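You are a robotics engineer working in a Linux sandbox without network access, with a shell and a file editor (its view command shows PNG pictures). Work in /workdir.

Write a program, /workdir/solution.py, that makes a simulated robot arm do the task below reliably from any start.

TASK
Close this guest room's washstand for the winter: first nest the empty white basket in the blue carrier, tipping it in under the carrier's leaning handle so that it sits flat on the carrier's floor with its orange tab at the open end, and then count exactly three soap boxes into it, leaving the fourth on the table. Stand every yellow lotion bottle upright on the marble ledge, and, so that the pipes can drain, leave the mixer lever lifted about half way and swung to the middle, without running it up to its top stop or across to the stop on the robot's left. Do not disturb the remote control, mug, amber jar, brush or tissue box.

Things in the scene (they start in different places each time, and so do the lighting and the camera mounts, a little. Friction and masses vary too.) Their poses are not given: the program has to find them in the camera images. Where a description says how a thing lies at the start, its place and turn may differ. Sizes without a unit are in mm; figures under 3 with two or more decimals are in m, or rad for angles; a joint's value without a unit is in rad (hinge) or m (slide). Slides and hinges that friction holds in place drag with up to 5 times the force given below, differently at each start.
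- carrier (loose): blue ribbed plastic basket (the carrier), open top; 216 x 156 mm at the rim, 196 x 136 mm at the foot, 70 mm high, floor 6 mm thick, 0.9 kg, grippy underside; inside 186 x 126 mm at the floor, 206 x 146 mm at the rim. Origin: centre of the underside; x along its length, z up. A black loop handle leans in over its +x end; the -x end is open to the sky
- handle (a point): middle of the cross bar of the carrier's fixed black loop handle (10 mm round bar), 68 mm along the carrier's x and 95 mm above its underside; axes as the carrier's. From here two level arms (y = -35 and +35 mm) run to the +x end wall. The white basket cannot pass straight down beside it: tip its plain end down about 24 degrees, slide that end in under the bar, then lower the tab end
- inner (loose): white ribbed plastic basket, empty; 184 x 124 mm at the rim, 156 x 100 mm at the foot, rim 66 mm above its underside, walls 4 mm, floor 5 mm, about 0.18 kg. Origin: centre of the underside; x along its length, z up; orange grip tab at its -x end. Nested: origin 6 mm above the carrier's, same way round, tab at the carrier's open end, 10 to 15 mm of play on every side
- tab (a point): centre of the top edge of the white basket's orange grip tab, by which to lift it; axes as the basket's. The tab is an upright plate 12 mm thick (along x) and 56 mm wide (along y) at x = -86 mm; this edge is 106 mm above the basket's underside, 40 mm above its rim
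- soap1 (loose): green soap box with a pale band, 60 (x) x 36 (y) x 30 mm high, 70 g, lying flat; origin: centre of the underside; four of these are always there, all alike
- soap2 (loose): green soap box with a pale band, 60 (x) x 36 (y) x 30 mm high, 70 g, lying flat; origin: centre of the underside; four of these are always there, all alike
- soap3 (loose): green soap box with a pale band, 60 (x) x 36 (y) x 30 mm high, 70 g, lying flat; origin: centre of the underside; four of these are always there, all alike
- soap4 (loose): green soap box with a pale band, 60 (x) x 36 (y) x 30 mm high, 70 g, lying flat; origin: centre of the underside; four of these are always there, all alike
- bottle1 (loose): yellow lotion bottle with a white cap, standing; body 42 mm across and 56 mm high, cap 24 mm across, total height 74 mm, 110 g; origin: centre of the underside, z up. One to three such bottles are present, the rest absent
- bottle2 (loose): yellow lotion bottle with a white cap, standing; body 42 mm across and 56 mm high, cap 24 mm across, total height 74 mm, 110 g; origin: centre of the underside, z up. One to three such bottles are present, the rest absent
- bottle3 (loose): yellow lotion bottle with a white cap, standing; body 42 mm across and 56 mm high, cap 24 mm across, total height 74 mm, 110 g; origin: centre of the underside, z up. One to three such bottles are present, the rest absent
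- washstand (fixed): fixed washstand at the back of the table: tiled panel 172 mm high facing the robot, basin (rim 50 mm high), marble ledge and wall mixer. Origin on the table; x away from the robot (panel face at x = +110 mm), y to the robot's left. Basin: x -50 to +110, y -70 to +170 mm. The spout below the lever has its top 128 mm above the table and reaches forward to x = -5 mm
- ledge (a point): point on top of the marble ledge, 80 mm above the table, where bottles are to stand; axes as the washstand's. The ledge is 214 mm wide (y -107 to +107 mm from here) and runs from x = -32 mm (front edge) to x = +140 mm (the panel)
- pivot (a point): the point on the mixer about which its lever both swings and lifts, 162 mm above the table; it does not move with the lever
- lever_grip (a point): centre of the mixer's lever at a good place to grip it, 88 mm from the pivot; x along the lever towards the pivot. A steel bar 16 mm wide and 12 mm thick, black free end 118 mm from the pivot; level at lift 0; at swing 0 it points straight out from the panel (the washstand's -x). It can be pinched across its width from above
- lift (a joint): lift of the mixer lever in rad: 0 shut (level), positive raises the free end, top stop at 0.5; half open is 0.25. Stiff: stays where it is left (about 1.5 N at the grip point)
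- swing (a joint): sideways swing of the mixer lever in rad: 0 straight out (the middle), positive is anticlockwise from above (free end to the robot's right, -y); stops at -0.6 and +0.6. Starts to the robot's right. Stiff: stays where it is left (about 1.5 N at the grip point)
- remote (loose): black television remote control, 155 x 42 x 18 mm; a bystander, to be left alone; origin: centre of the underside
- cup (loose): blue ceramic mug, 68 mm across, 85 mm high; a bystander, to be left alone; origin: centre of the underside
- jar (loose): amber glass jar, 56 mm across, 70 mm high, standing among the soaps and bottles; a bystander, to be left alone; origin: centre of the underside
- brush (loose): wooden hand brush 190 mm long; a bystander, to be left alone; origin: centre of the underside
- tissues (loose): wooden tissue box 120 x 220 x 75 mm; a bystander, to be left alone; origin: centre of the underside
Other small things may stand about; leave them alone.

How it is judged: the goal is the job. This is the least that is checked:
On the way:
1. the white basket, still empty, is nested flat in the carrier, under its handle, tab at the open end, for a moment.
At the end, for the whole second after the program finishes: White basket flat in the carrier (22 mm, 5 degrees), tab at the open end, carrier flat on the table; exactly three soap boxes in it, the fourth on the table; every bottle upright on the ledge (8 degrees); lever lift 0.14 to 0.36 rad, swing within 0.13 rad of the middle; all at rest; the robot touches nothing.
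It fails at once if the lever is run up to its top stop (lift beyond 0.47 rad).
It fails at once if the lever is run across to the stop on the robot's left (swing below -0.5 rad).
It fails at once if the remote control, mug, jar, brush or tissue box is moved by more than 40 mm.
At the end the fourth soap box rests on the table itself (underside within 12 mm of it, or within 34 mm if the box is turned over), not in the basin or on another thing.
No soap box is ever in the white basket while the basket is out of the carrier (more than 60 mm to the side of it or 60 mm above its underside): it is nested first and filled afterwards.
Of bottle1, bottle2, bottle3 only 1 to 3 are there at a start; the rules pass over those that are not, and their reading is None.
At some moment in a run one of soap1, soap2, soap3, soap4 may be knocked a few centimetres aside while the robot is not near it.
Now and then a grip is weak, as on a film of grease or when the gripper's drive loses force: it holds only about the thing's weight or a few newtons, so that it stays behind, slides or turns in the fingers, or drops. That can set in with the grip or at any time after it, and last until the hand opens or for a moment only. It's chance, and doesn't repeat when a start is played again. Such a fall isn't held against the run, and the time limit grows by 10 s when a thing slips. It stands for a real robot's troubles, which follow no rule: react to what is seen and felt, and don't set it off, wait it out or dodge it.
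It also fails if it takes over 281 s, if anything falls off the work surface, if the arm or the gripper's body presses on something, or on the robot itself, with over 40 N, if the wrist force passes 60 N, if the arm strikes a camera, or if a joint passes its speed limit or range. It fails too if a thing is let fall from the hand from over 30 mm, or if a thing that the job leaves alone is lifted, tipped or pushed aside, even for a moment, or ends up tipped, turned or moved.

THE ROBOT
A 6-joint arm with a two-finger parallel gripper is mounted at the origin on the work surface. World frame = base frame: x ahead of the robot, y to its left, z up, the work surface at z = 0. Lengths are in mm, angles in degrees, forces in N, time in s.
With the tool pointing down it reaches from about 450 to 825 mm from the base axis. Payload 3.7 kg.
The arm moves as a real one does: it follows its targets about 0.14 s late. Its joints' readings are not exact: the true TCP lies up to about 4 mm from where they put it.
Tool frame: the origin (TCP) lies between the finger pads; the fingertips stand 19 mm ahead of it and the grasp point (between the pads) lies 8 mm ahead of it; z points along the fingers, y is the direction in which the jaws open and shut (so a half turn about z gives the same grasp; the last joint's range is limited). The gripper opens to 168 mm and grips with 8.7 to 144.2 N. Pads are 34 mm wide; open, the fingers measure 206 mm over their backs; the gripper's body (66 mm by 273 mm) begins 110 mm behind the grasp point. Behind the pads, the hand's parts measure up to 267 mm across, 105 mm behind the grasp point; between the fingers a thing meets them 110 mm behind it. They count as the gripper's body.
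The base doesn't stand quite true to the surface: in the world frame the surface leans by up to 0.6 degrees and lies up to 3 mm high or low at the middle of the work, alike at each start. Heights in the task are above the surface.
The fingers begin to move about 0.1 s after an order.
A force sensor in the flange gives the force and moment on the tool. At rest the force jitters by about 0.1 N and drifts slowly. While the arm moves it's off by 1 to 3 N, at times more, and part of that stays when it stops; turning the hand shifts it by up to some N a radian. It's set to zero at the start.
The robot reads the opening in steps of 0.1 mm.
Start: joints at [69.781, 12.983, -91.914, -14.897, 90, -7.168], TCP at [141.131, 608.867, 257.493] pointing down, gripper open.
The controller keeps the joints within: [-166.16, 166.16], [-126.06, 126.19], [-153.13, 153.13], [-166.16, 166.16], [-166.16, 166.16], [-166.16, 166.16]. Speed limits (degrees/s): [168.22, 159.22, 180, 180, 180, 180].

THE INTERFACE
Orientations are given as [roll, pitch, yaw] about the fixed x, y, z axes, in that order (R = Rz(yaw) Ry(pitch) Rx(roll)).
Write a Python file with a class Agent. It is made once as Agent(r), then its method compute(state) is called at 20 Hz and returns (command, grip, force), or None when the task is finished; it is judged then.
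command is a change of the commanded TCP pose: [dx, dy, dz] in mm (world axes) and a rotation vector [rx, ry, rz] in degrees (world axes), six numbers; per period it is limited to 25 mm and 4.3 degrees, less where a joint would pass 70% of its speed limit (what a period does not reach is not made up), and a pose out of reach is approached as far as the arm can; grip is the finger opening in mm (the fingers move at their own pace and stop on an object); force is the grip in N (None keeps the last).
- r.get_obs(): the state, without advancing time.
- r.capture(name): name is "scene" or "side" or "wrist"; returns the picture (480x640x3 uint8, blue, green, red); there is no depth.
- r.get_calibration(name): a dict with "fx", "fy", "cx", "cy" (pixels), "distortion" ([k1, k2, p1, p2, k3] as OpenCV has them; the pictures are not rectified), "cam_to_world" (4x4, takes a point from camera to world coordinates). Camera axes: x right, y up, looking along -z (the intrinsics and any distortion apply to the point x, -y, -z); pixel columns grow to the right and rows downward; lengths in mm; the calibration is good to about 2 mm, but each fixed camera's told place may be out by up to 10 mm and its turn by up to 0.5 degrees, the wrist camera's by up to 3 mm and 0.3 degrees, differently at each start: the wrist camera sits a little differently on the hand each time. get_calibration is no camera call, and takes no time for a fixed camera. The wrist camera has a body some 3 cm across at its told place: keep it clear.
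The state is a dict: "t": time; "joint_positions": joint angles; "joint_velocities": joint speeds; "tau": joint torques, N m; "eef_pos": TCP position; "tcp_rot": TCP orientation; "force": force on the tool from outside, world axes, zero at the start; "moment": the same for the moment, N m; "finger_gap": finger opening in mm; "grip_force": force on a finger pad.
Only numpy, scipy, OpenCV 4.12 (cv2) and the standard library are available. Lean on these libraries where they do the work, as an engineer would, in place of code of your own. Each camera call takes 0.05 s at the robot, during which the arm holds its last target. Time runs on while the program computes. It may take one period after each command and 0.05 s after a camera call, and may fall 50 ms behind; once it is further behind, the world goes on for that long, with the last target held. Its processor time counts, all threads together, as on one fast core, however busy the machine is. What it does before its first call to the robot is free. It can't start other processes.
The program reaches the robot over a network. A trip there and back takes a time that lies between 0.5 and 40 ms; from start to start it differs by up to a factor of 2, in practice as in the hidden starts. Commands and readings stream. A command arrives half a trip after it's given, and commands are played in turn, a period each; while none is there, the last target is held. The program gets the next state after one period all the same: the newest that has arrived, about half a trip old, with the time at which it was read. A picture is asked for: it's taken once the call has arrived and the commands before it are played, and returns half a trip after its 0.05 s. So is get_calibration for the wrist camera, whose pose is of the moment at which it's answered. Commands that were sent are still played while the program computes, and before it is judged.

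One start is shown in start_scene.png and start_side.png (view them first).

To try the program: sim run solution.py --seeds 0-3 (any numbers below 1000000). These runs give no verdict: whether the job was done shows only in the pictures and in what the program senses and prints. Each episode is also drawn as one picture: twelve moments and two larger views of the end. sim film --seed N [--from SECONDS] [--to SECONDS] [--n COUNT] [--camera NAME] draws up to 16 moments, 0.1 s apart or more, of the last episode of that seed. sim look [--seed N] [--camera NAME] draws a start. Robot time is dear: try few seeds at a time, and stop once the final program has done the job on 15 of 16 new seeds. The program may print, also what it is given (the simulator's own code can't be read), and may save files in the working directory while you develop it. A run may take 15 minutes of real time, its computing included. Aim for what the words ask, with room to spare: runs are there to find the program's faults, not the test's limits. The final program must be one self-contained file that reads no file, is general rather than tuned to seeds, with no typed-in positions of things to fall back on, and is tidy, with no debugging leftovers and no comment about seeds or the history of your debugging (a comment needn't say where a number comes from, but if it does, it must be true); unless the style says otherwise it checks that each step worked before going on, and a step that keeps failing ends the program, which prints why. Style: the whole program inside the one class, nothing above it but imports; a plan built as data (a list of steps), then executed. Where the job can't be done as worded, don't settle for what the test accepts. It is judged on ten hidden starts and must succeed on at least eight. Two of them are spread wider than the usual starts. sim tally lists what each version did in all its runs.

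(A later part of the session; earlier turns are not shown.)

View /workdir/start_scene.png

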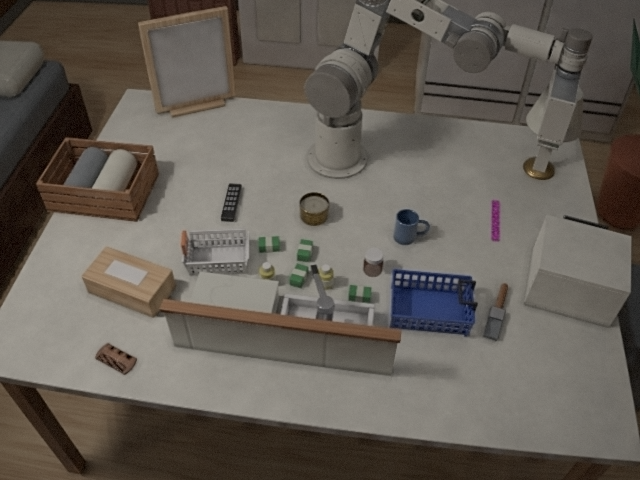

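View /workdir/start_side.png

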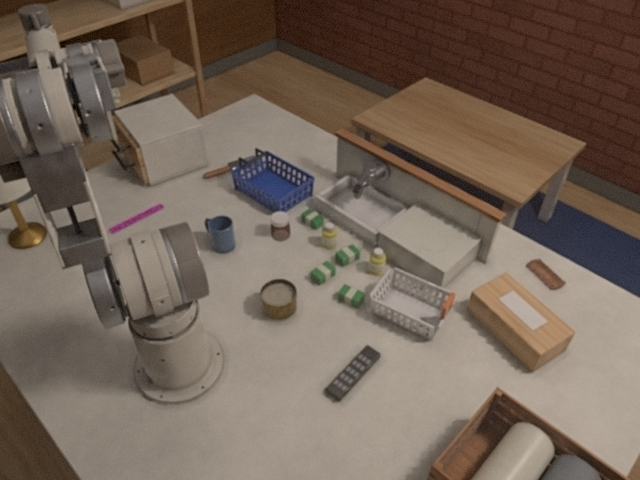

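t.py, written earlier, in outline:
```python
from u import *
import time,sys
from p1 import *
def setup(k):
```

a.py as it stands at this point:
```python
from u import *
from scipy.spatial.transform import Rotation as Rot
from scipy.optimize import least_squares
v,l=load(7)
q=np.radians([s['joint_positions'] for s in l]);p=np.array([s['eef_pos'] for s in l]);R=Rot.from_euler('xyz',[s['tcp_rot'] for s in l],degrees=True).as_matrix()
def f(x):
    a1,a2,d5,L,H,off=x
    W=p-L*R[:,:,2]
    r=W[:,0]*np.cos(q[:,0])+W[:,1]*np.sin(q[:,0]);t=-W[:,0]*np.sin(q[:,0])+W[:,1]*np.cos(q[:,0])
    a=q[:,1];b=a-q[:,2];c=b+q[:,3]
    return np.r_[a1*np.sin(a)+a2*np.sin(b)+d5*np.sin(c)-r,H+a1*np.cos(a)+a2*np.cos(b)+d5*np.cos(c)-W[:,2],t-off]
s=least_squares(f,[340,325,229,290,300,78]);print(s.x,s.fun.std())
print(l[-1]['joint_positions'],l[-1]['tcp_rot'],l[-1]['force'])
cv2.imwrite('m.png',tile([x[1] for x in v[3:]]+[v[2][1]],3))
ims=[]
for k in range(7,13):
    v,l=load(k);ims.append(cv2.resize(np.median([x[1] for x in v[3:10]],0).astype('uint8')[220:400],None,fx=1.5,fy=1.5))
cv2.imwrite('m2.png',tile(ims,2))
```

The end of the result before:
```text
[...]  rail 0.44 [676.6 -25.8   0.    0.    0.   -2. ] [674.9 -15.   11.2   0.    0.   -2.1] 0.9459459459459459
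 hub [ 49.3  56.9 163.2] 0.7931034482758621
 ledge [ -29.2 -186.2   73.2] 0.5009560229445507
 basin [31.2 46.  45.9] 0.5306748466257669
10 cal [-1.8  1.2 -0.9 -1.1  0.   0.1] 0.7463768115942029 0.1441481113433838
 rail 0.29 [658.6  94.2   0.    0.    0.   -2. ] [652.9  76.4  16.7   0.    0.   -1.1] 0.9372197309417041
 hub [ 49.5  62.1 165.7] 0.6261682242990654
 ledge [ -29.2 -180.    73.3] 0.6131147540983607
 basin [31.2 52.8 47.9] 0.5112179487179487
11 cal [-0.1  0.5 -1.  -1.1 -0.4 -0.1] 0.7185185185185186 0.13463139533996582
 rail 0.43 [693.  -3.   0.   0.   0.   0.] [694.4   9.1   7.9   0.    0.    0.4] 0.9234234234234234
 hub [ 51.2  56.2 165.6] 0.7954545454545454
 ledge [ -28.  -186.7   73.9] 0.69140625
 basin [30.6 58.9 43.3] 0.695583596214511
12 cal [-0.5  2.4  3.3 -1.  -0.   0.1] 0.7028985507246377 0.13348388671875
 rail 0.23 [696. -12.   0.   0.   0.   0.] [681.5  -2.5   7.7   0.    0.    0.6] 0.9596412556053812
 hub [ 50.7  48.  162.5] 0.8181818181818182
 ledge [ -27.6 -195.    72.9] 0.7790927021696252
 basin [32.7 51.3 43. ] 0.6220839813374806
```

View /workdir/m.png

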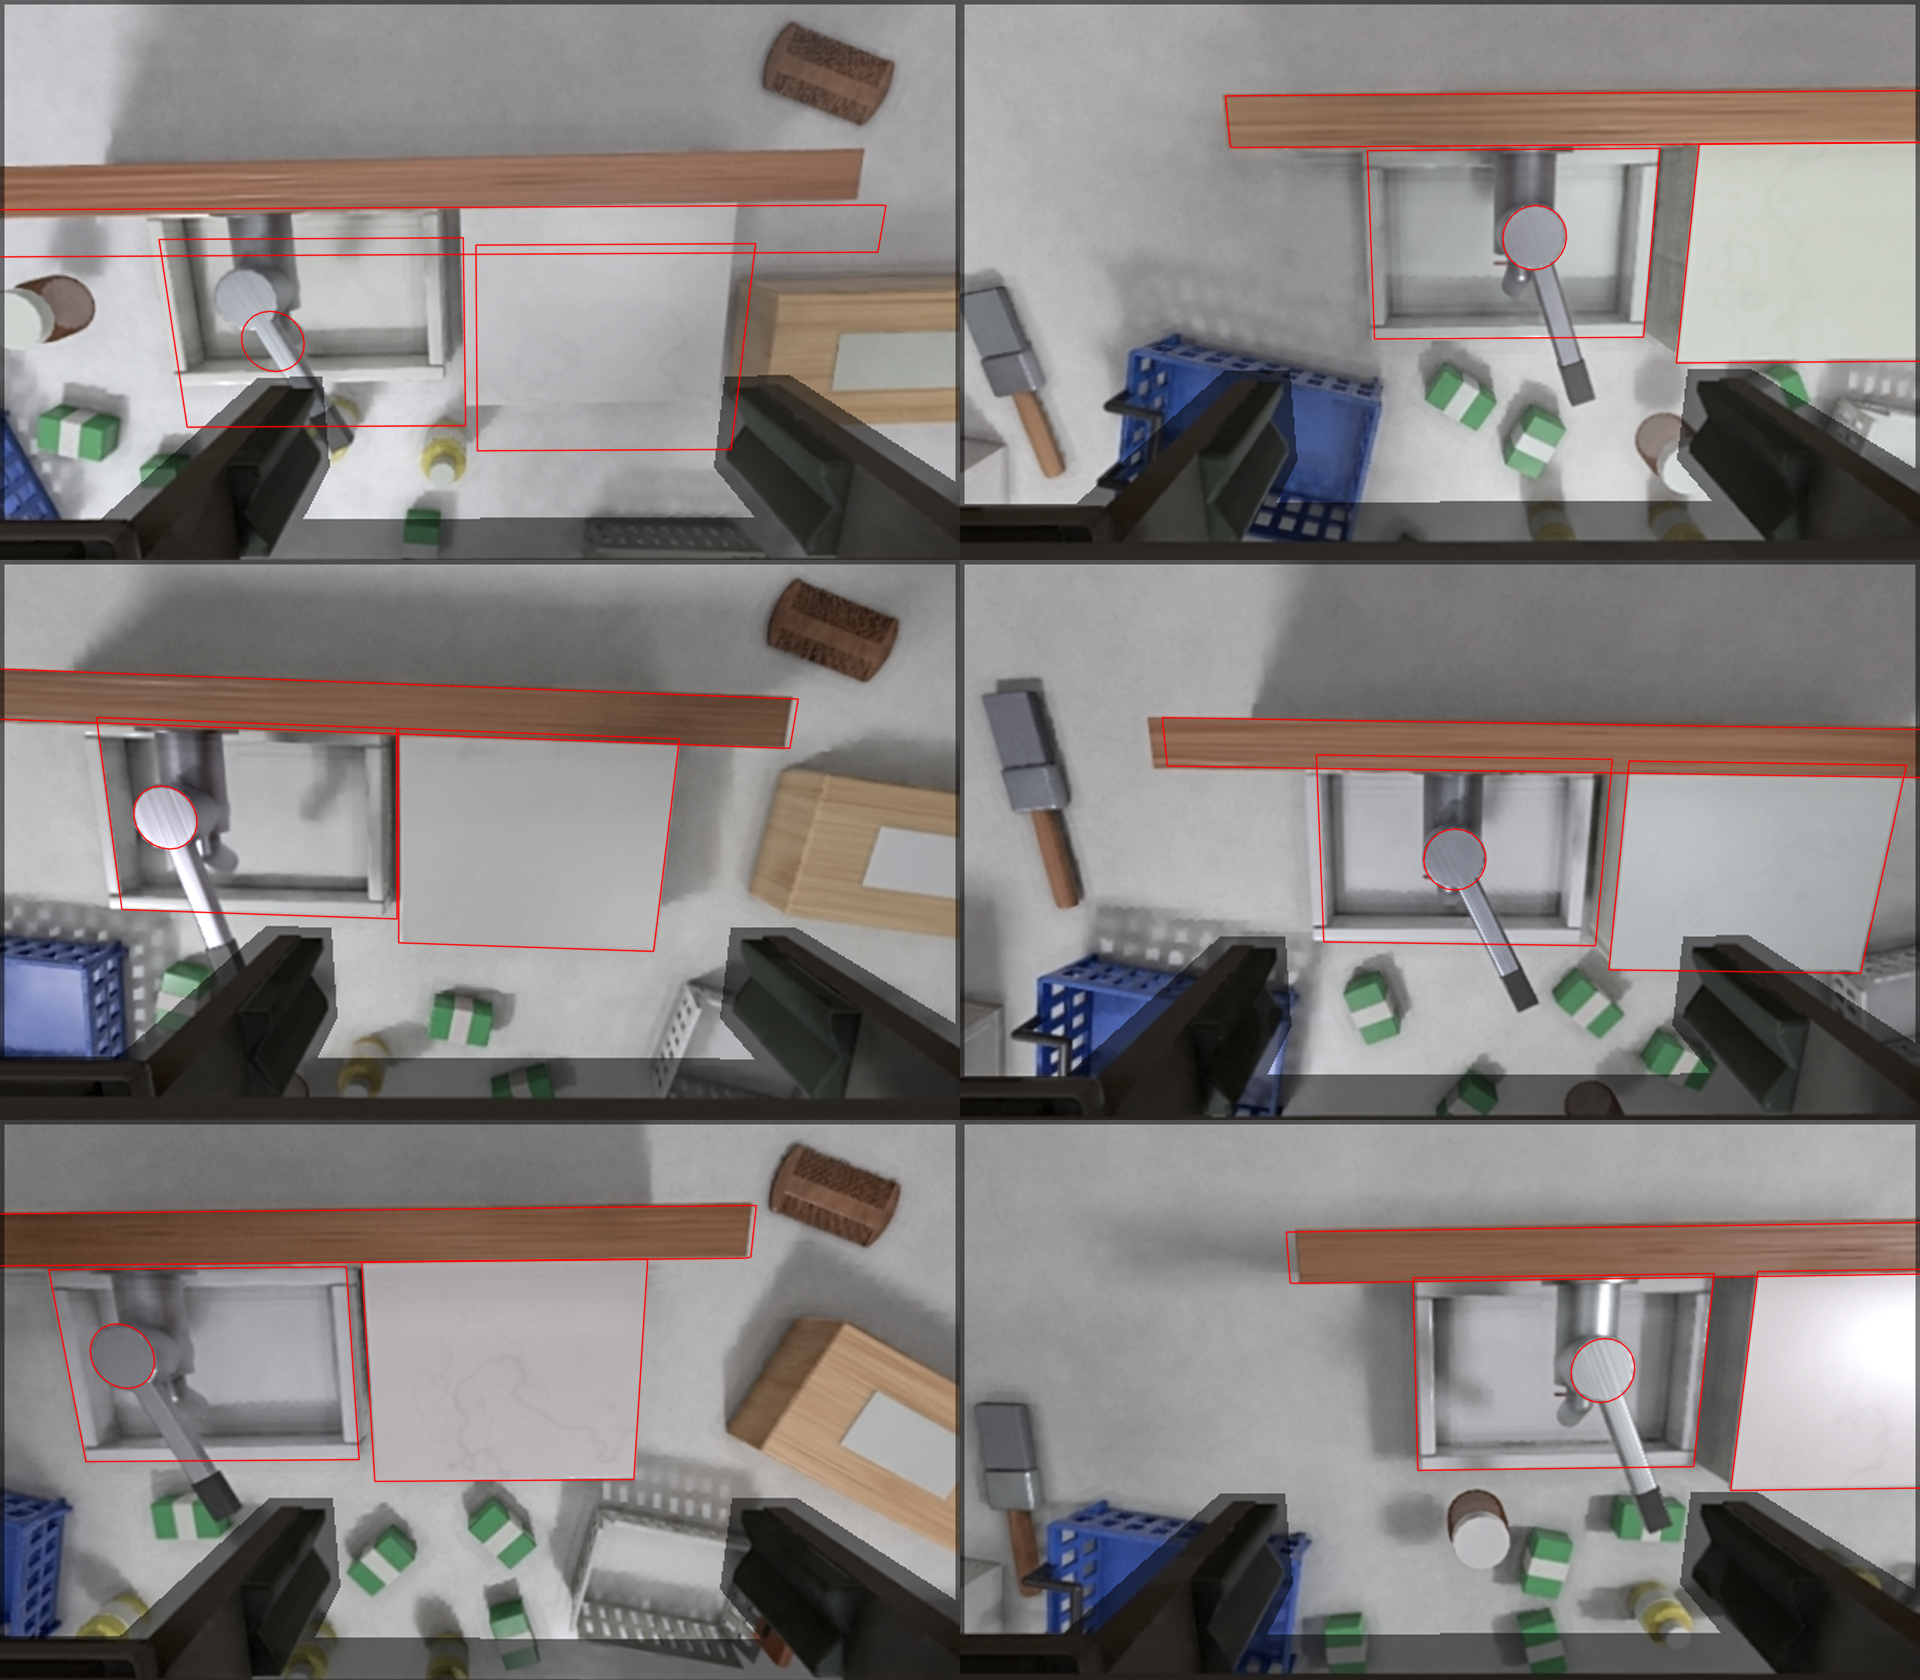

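```bash
cd /workdir; cat > a.py <<'E'
from t import *
ims=[];
for k in range(7,13):
    a,F,W,c=setup(k)
    hsv=np.median([v.hsv for v in W],0).astype('f4')
    view=Record(K=W[0].K,hsv=hsv,valid=W[0].valid*0+1,channels={});a.aim(view,a.mount);view.valid[340:]=0
    pads=[(a.box((34,10,50),(0,s*89,-6)),'dark') for s in(-1,1)]
    steel=[(a.box((34,9,120),(0,s*98.5,-41)),'dark') for s in(-1,1)]
    lines=[(np.array(l)*[1,s,1],'dark') for s in (-1,1) for l in ([[17,85,19],[17,102,19]],[[-17,84,17],[-17,84,-20]],[[17,84,19],[10,84,19]],[[-17,84,19],[-10,84,19]])]
    p,q=a.fit([view],lines,np.zeros(6),(3,3,3,0,0,.2),(8,5,3,2));print(k,p,q)
    if k in (7,10):
        im=draw(a,view,[(pads+steel,p)],6);ims+=[im[1400:2250,450:1400],im[1400:2250,2800:3750]]
cv2.imwrite('m.png',tile(ims,2))
E
python3 a.py
```

View /workdir/m.png

```text
7 [-1.5 -2.2 -2.9  0.   0.  -0.1] 0.3691275167785235
8 [ 0.9 -0.2 -0.5  0.   0.  -0.4] 0.4025974025974026
9 [ 2.2  1.  -0.9  0.   0.  -0. ] 0.4444444444444444
10 [-1.2 -1.9 -0.5  0.   0.  -0.4] 0.38926174496644295
11 [-2.7  1.6 -1.4  0.   0.   0. ] 0.38620689655172413
12 [ 1.  -0.5 -4.6  0.   0.  -0. ] 0.42105263157894735
```

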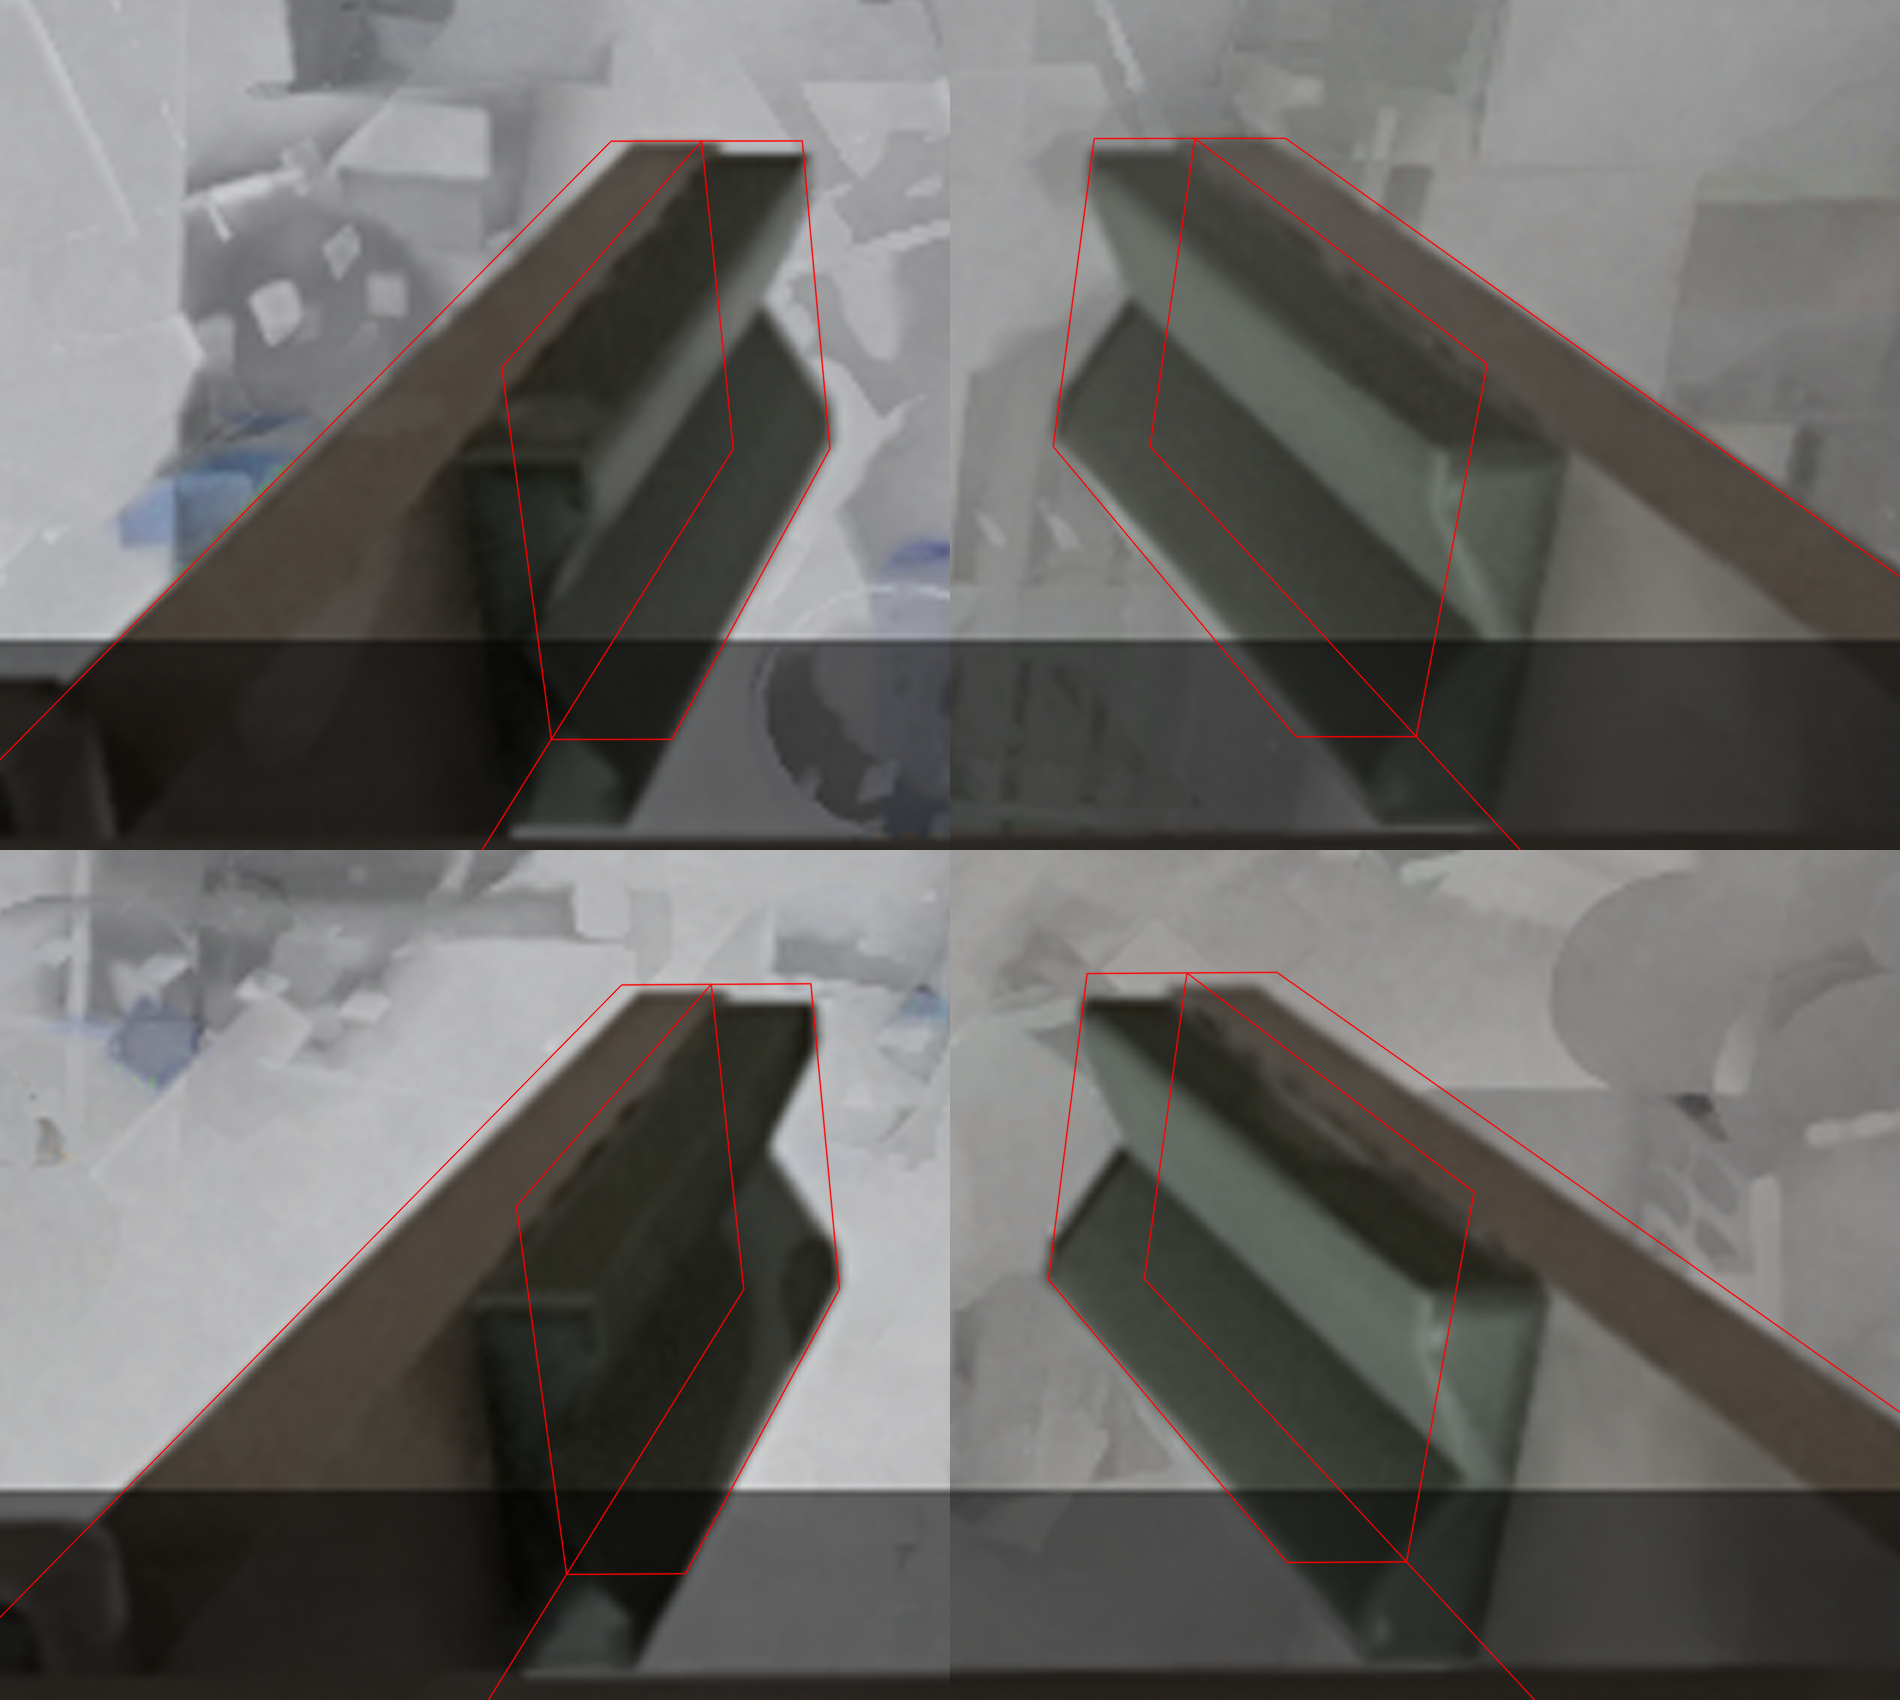

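```bash
cd /workdir; cat > a.py <<'E'
from t import *
V=[]
for k in range(13):
    a,F,W,c=setup(k);W=W[:3] if k<7 else W
    hsv=np.median([v.hsv for v in W],0).astype('f4')
    view=Record(K=W[0].K,hsv=hsv,valid=W[0].valid*0+1,channels={});a.aim(view,a.mount);view.valid[340:]=0;V.append(view)
for pw,pz,sw,sz,sy in [(34,16,32,19,103),(34,16,34,16,103),(34,19,34,19,103),(32,19,32,19,103),(34,16,32,17,103),(34,16,30,19,103),(34,16,32,19,102),(34,16,33,18,102),(34,14,32,17,102),(34,16,34,17,102)]:
    parts=[(a.grid((-pw/2,pw/2),(s*84,s*94),(pz,-45)),'dark') for s in(-1,1)]+[(a.grid((sw/2,),(s*94,s*sy),(sz,-90)),'dark') for s in(-1,1)]
    r=[a.fit([v],parts,np.zeros(6),(3,3,3,0,0,.2),(9,5,3,2)) for v in V]
    P=np.array([x[0] for x in r]);print(pw,pz,sw,sz,sy,P.mean(0),P.std(0),np.mean([x[1] for x in r]).round(3),np.min([x[1] for x in r]).round(3))
    if (pw,pz,sw,sz,sy)==(34,16,32,19,102):print(P)
E
python3 a.py
```

```text
34 16 32 19 103 [-0.2  0.1 -0.2  0.   0.  -0.1] [1.4 1.1 1.6 0.  0.  0.2] 0.413 0.248
34 16 34 16 103 [-1.1  0.1  0.5  0.   0.  -0.1] [1.5 1.  1.6 0.  0.  0.1] 0.442 0.263
34 19 34 19 103 [-1.2  0.1 -1.6  0.   0.  -0.1] [1.5 1.1 2.  0.  0.  0.2] 0.409 0.251
32 19 32 19 103 [-0.4 -0.1 -1.4  0.   0.  -0.2] [1.4 1.1 2.  0.  0.  0.2] 0.458 0.315
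34 16 32 17 103 [-0.1  0.1  0.4  0.   0.  -0. ] [1.4 1.1 1.8 0.  0.  0.1] 0.419 0.256
34 16 30 19 103 [ 0.6  0.  -0.2  0.   0.  -0.1] [1.5 1.1 1.5 0.  0.  0.2] 0.408 0.265
34 16 32 19 102 [ 0.4 -0.2 -1.5  0.   0.  -0.2] [1.4 1.1 2.  0.  0.  0.2] 0.392 0.252
[[-0.8  0.1 -1.4  0.   0.  -0.5]
 [ 2.6  0.6  1.3  0.   0.  -0.2]
 [ 0.7  0.9 -4.5  0.   0.  -0.1]
 [ 1.4  0.  -1.3  0.   0.  -0.2]
 [-1.7 -0.4 -0.9  0.   0.  -0.2]
 [ 0.2 -1.2 -4.6  0.   0.   0.1]
 [ 0.9  0.9 -1.2  0.   0.  -0.3]
 [-0.5 -2.5 -0.9  0.   0.  -0.5]
 [ 1.5 -0.1 -1.6  0.   0.  -0.2]
 [ 2.7  0.6  1.3  0.   0.  -0.2]
 [-1.1 -2.5  1.2  0.   0.  -0.6]
 [-1.6  1.  -2.4  0.   0.   0. ]
 [ 1.6 -0.5 -4.3  0.   0.   0. ]]
34 16 33 18 102 [ 0.1 -0.1 -1.1  0.   0.  -0.1] [1.4 1.1 1.8 0.  0.  0.2] 0.403 0.246
34 14 32 17 102 [ 0.5  0.1  0.5  0.   0.  -0. ] [1.5 1.1 1.6 0.  0.  0.2] 0.399 0.24
34 16 34 17 102 [-0.3  0.  -0.3  0.   0.  -0. ] [1.4 1.1 1.6 0.  0.  0.2] 0.403 0.26
```

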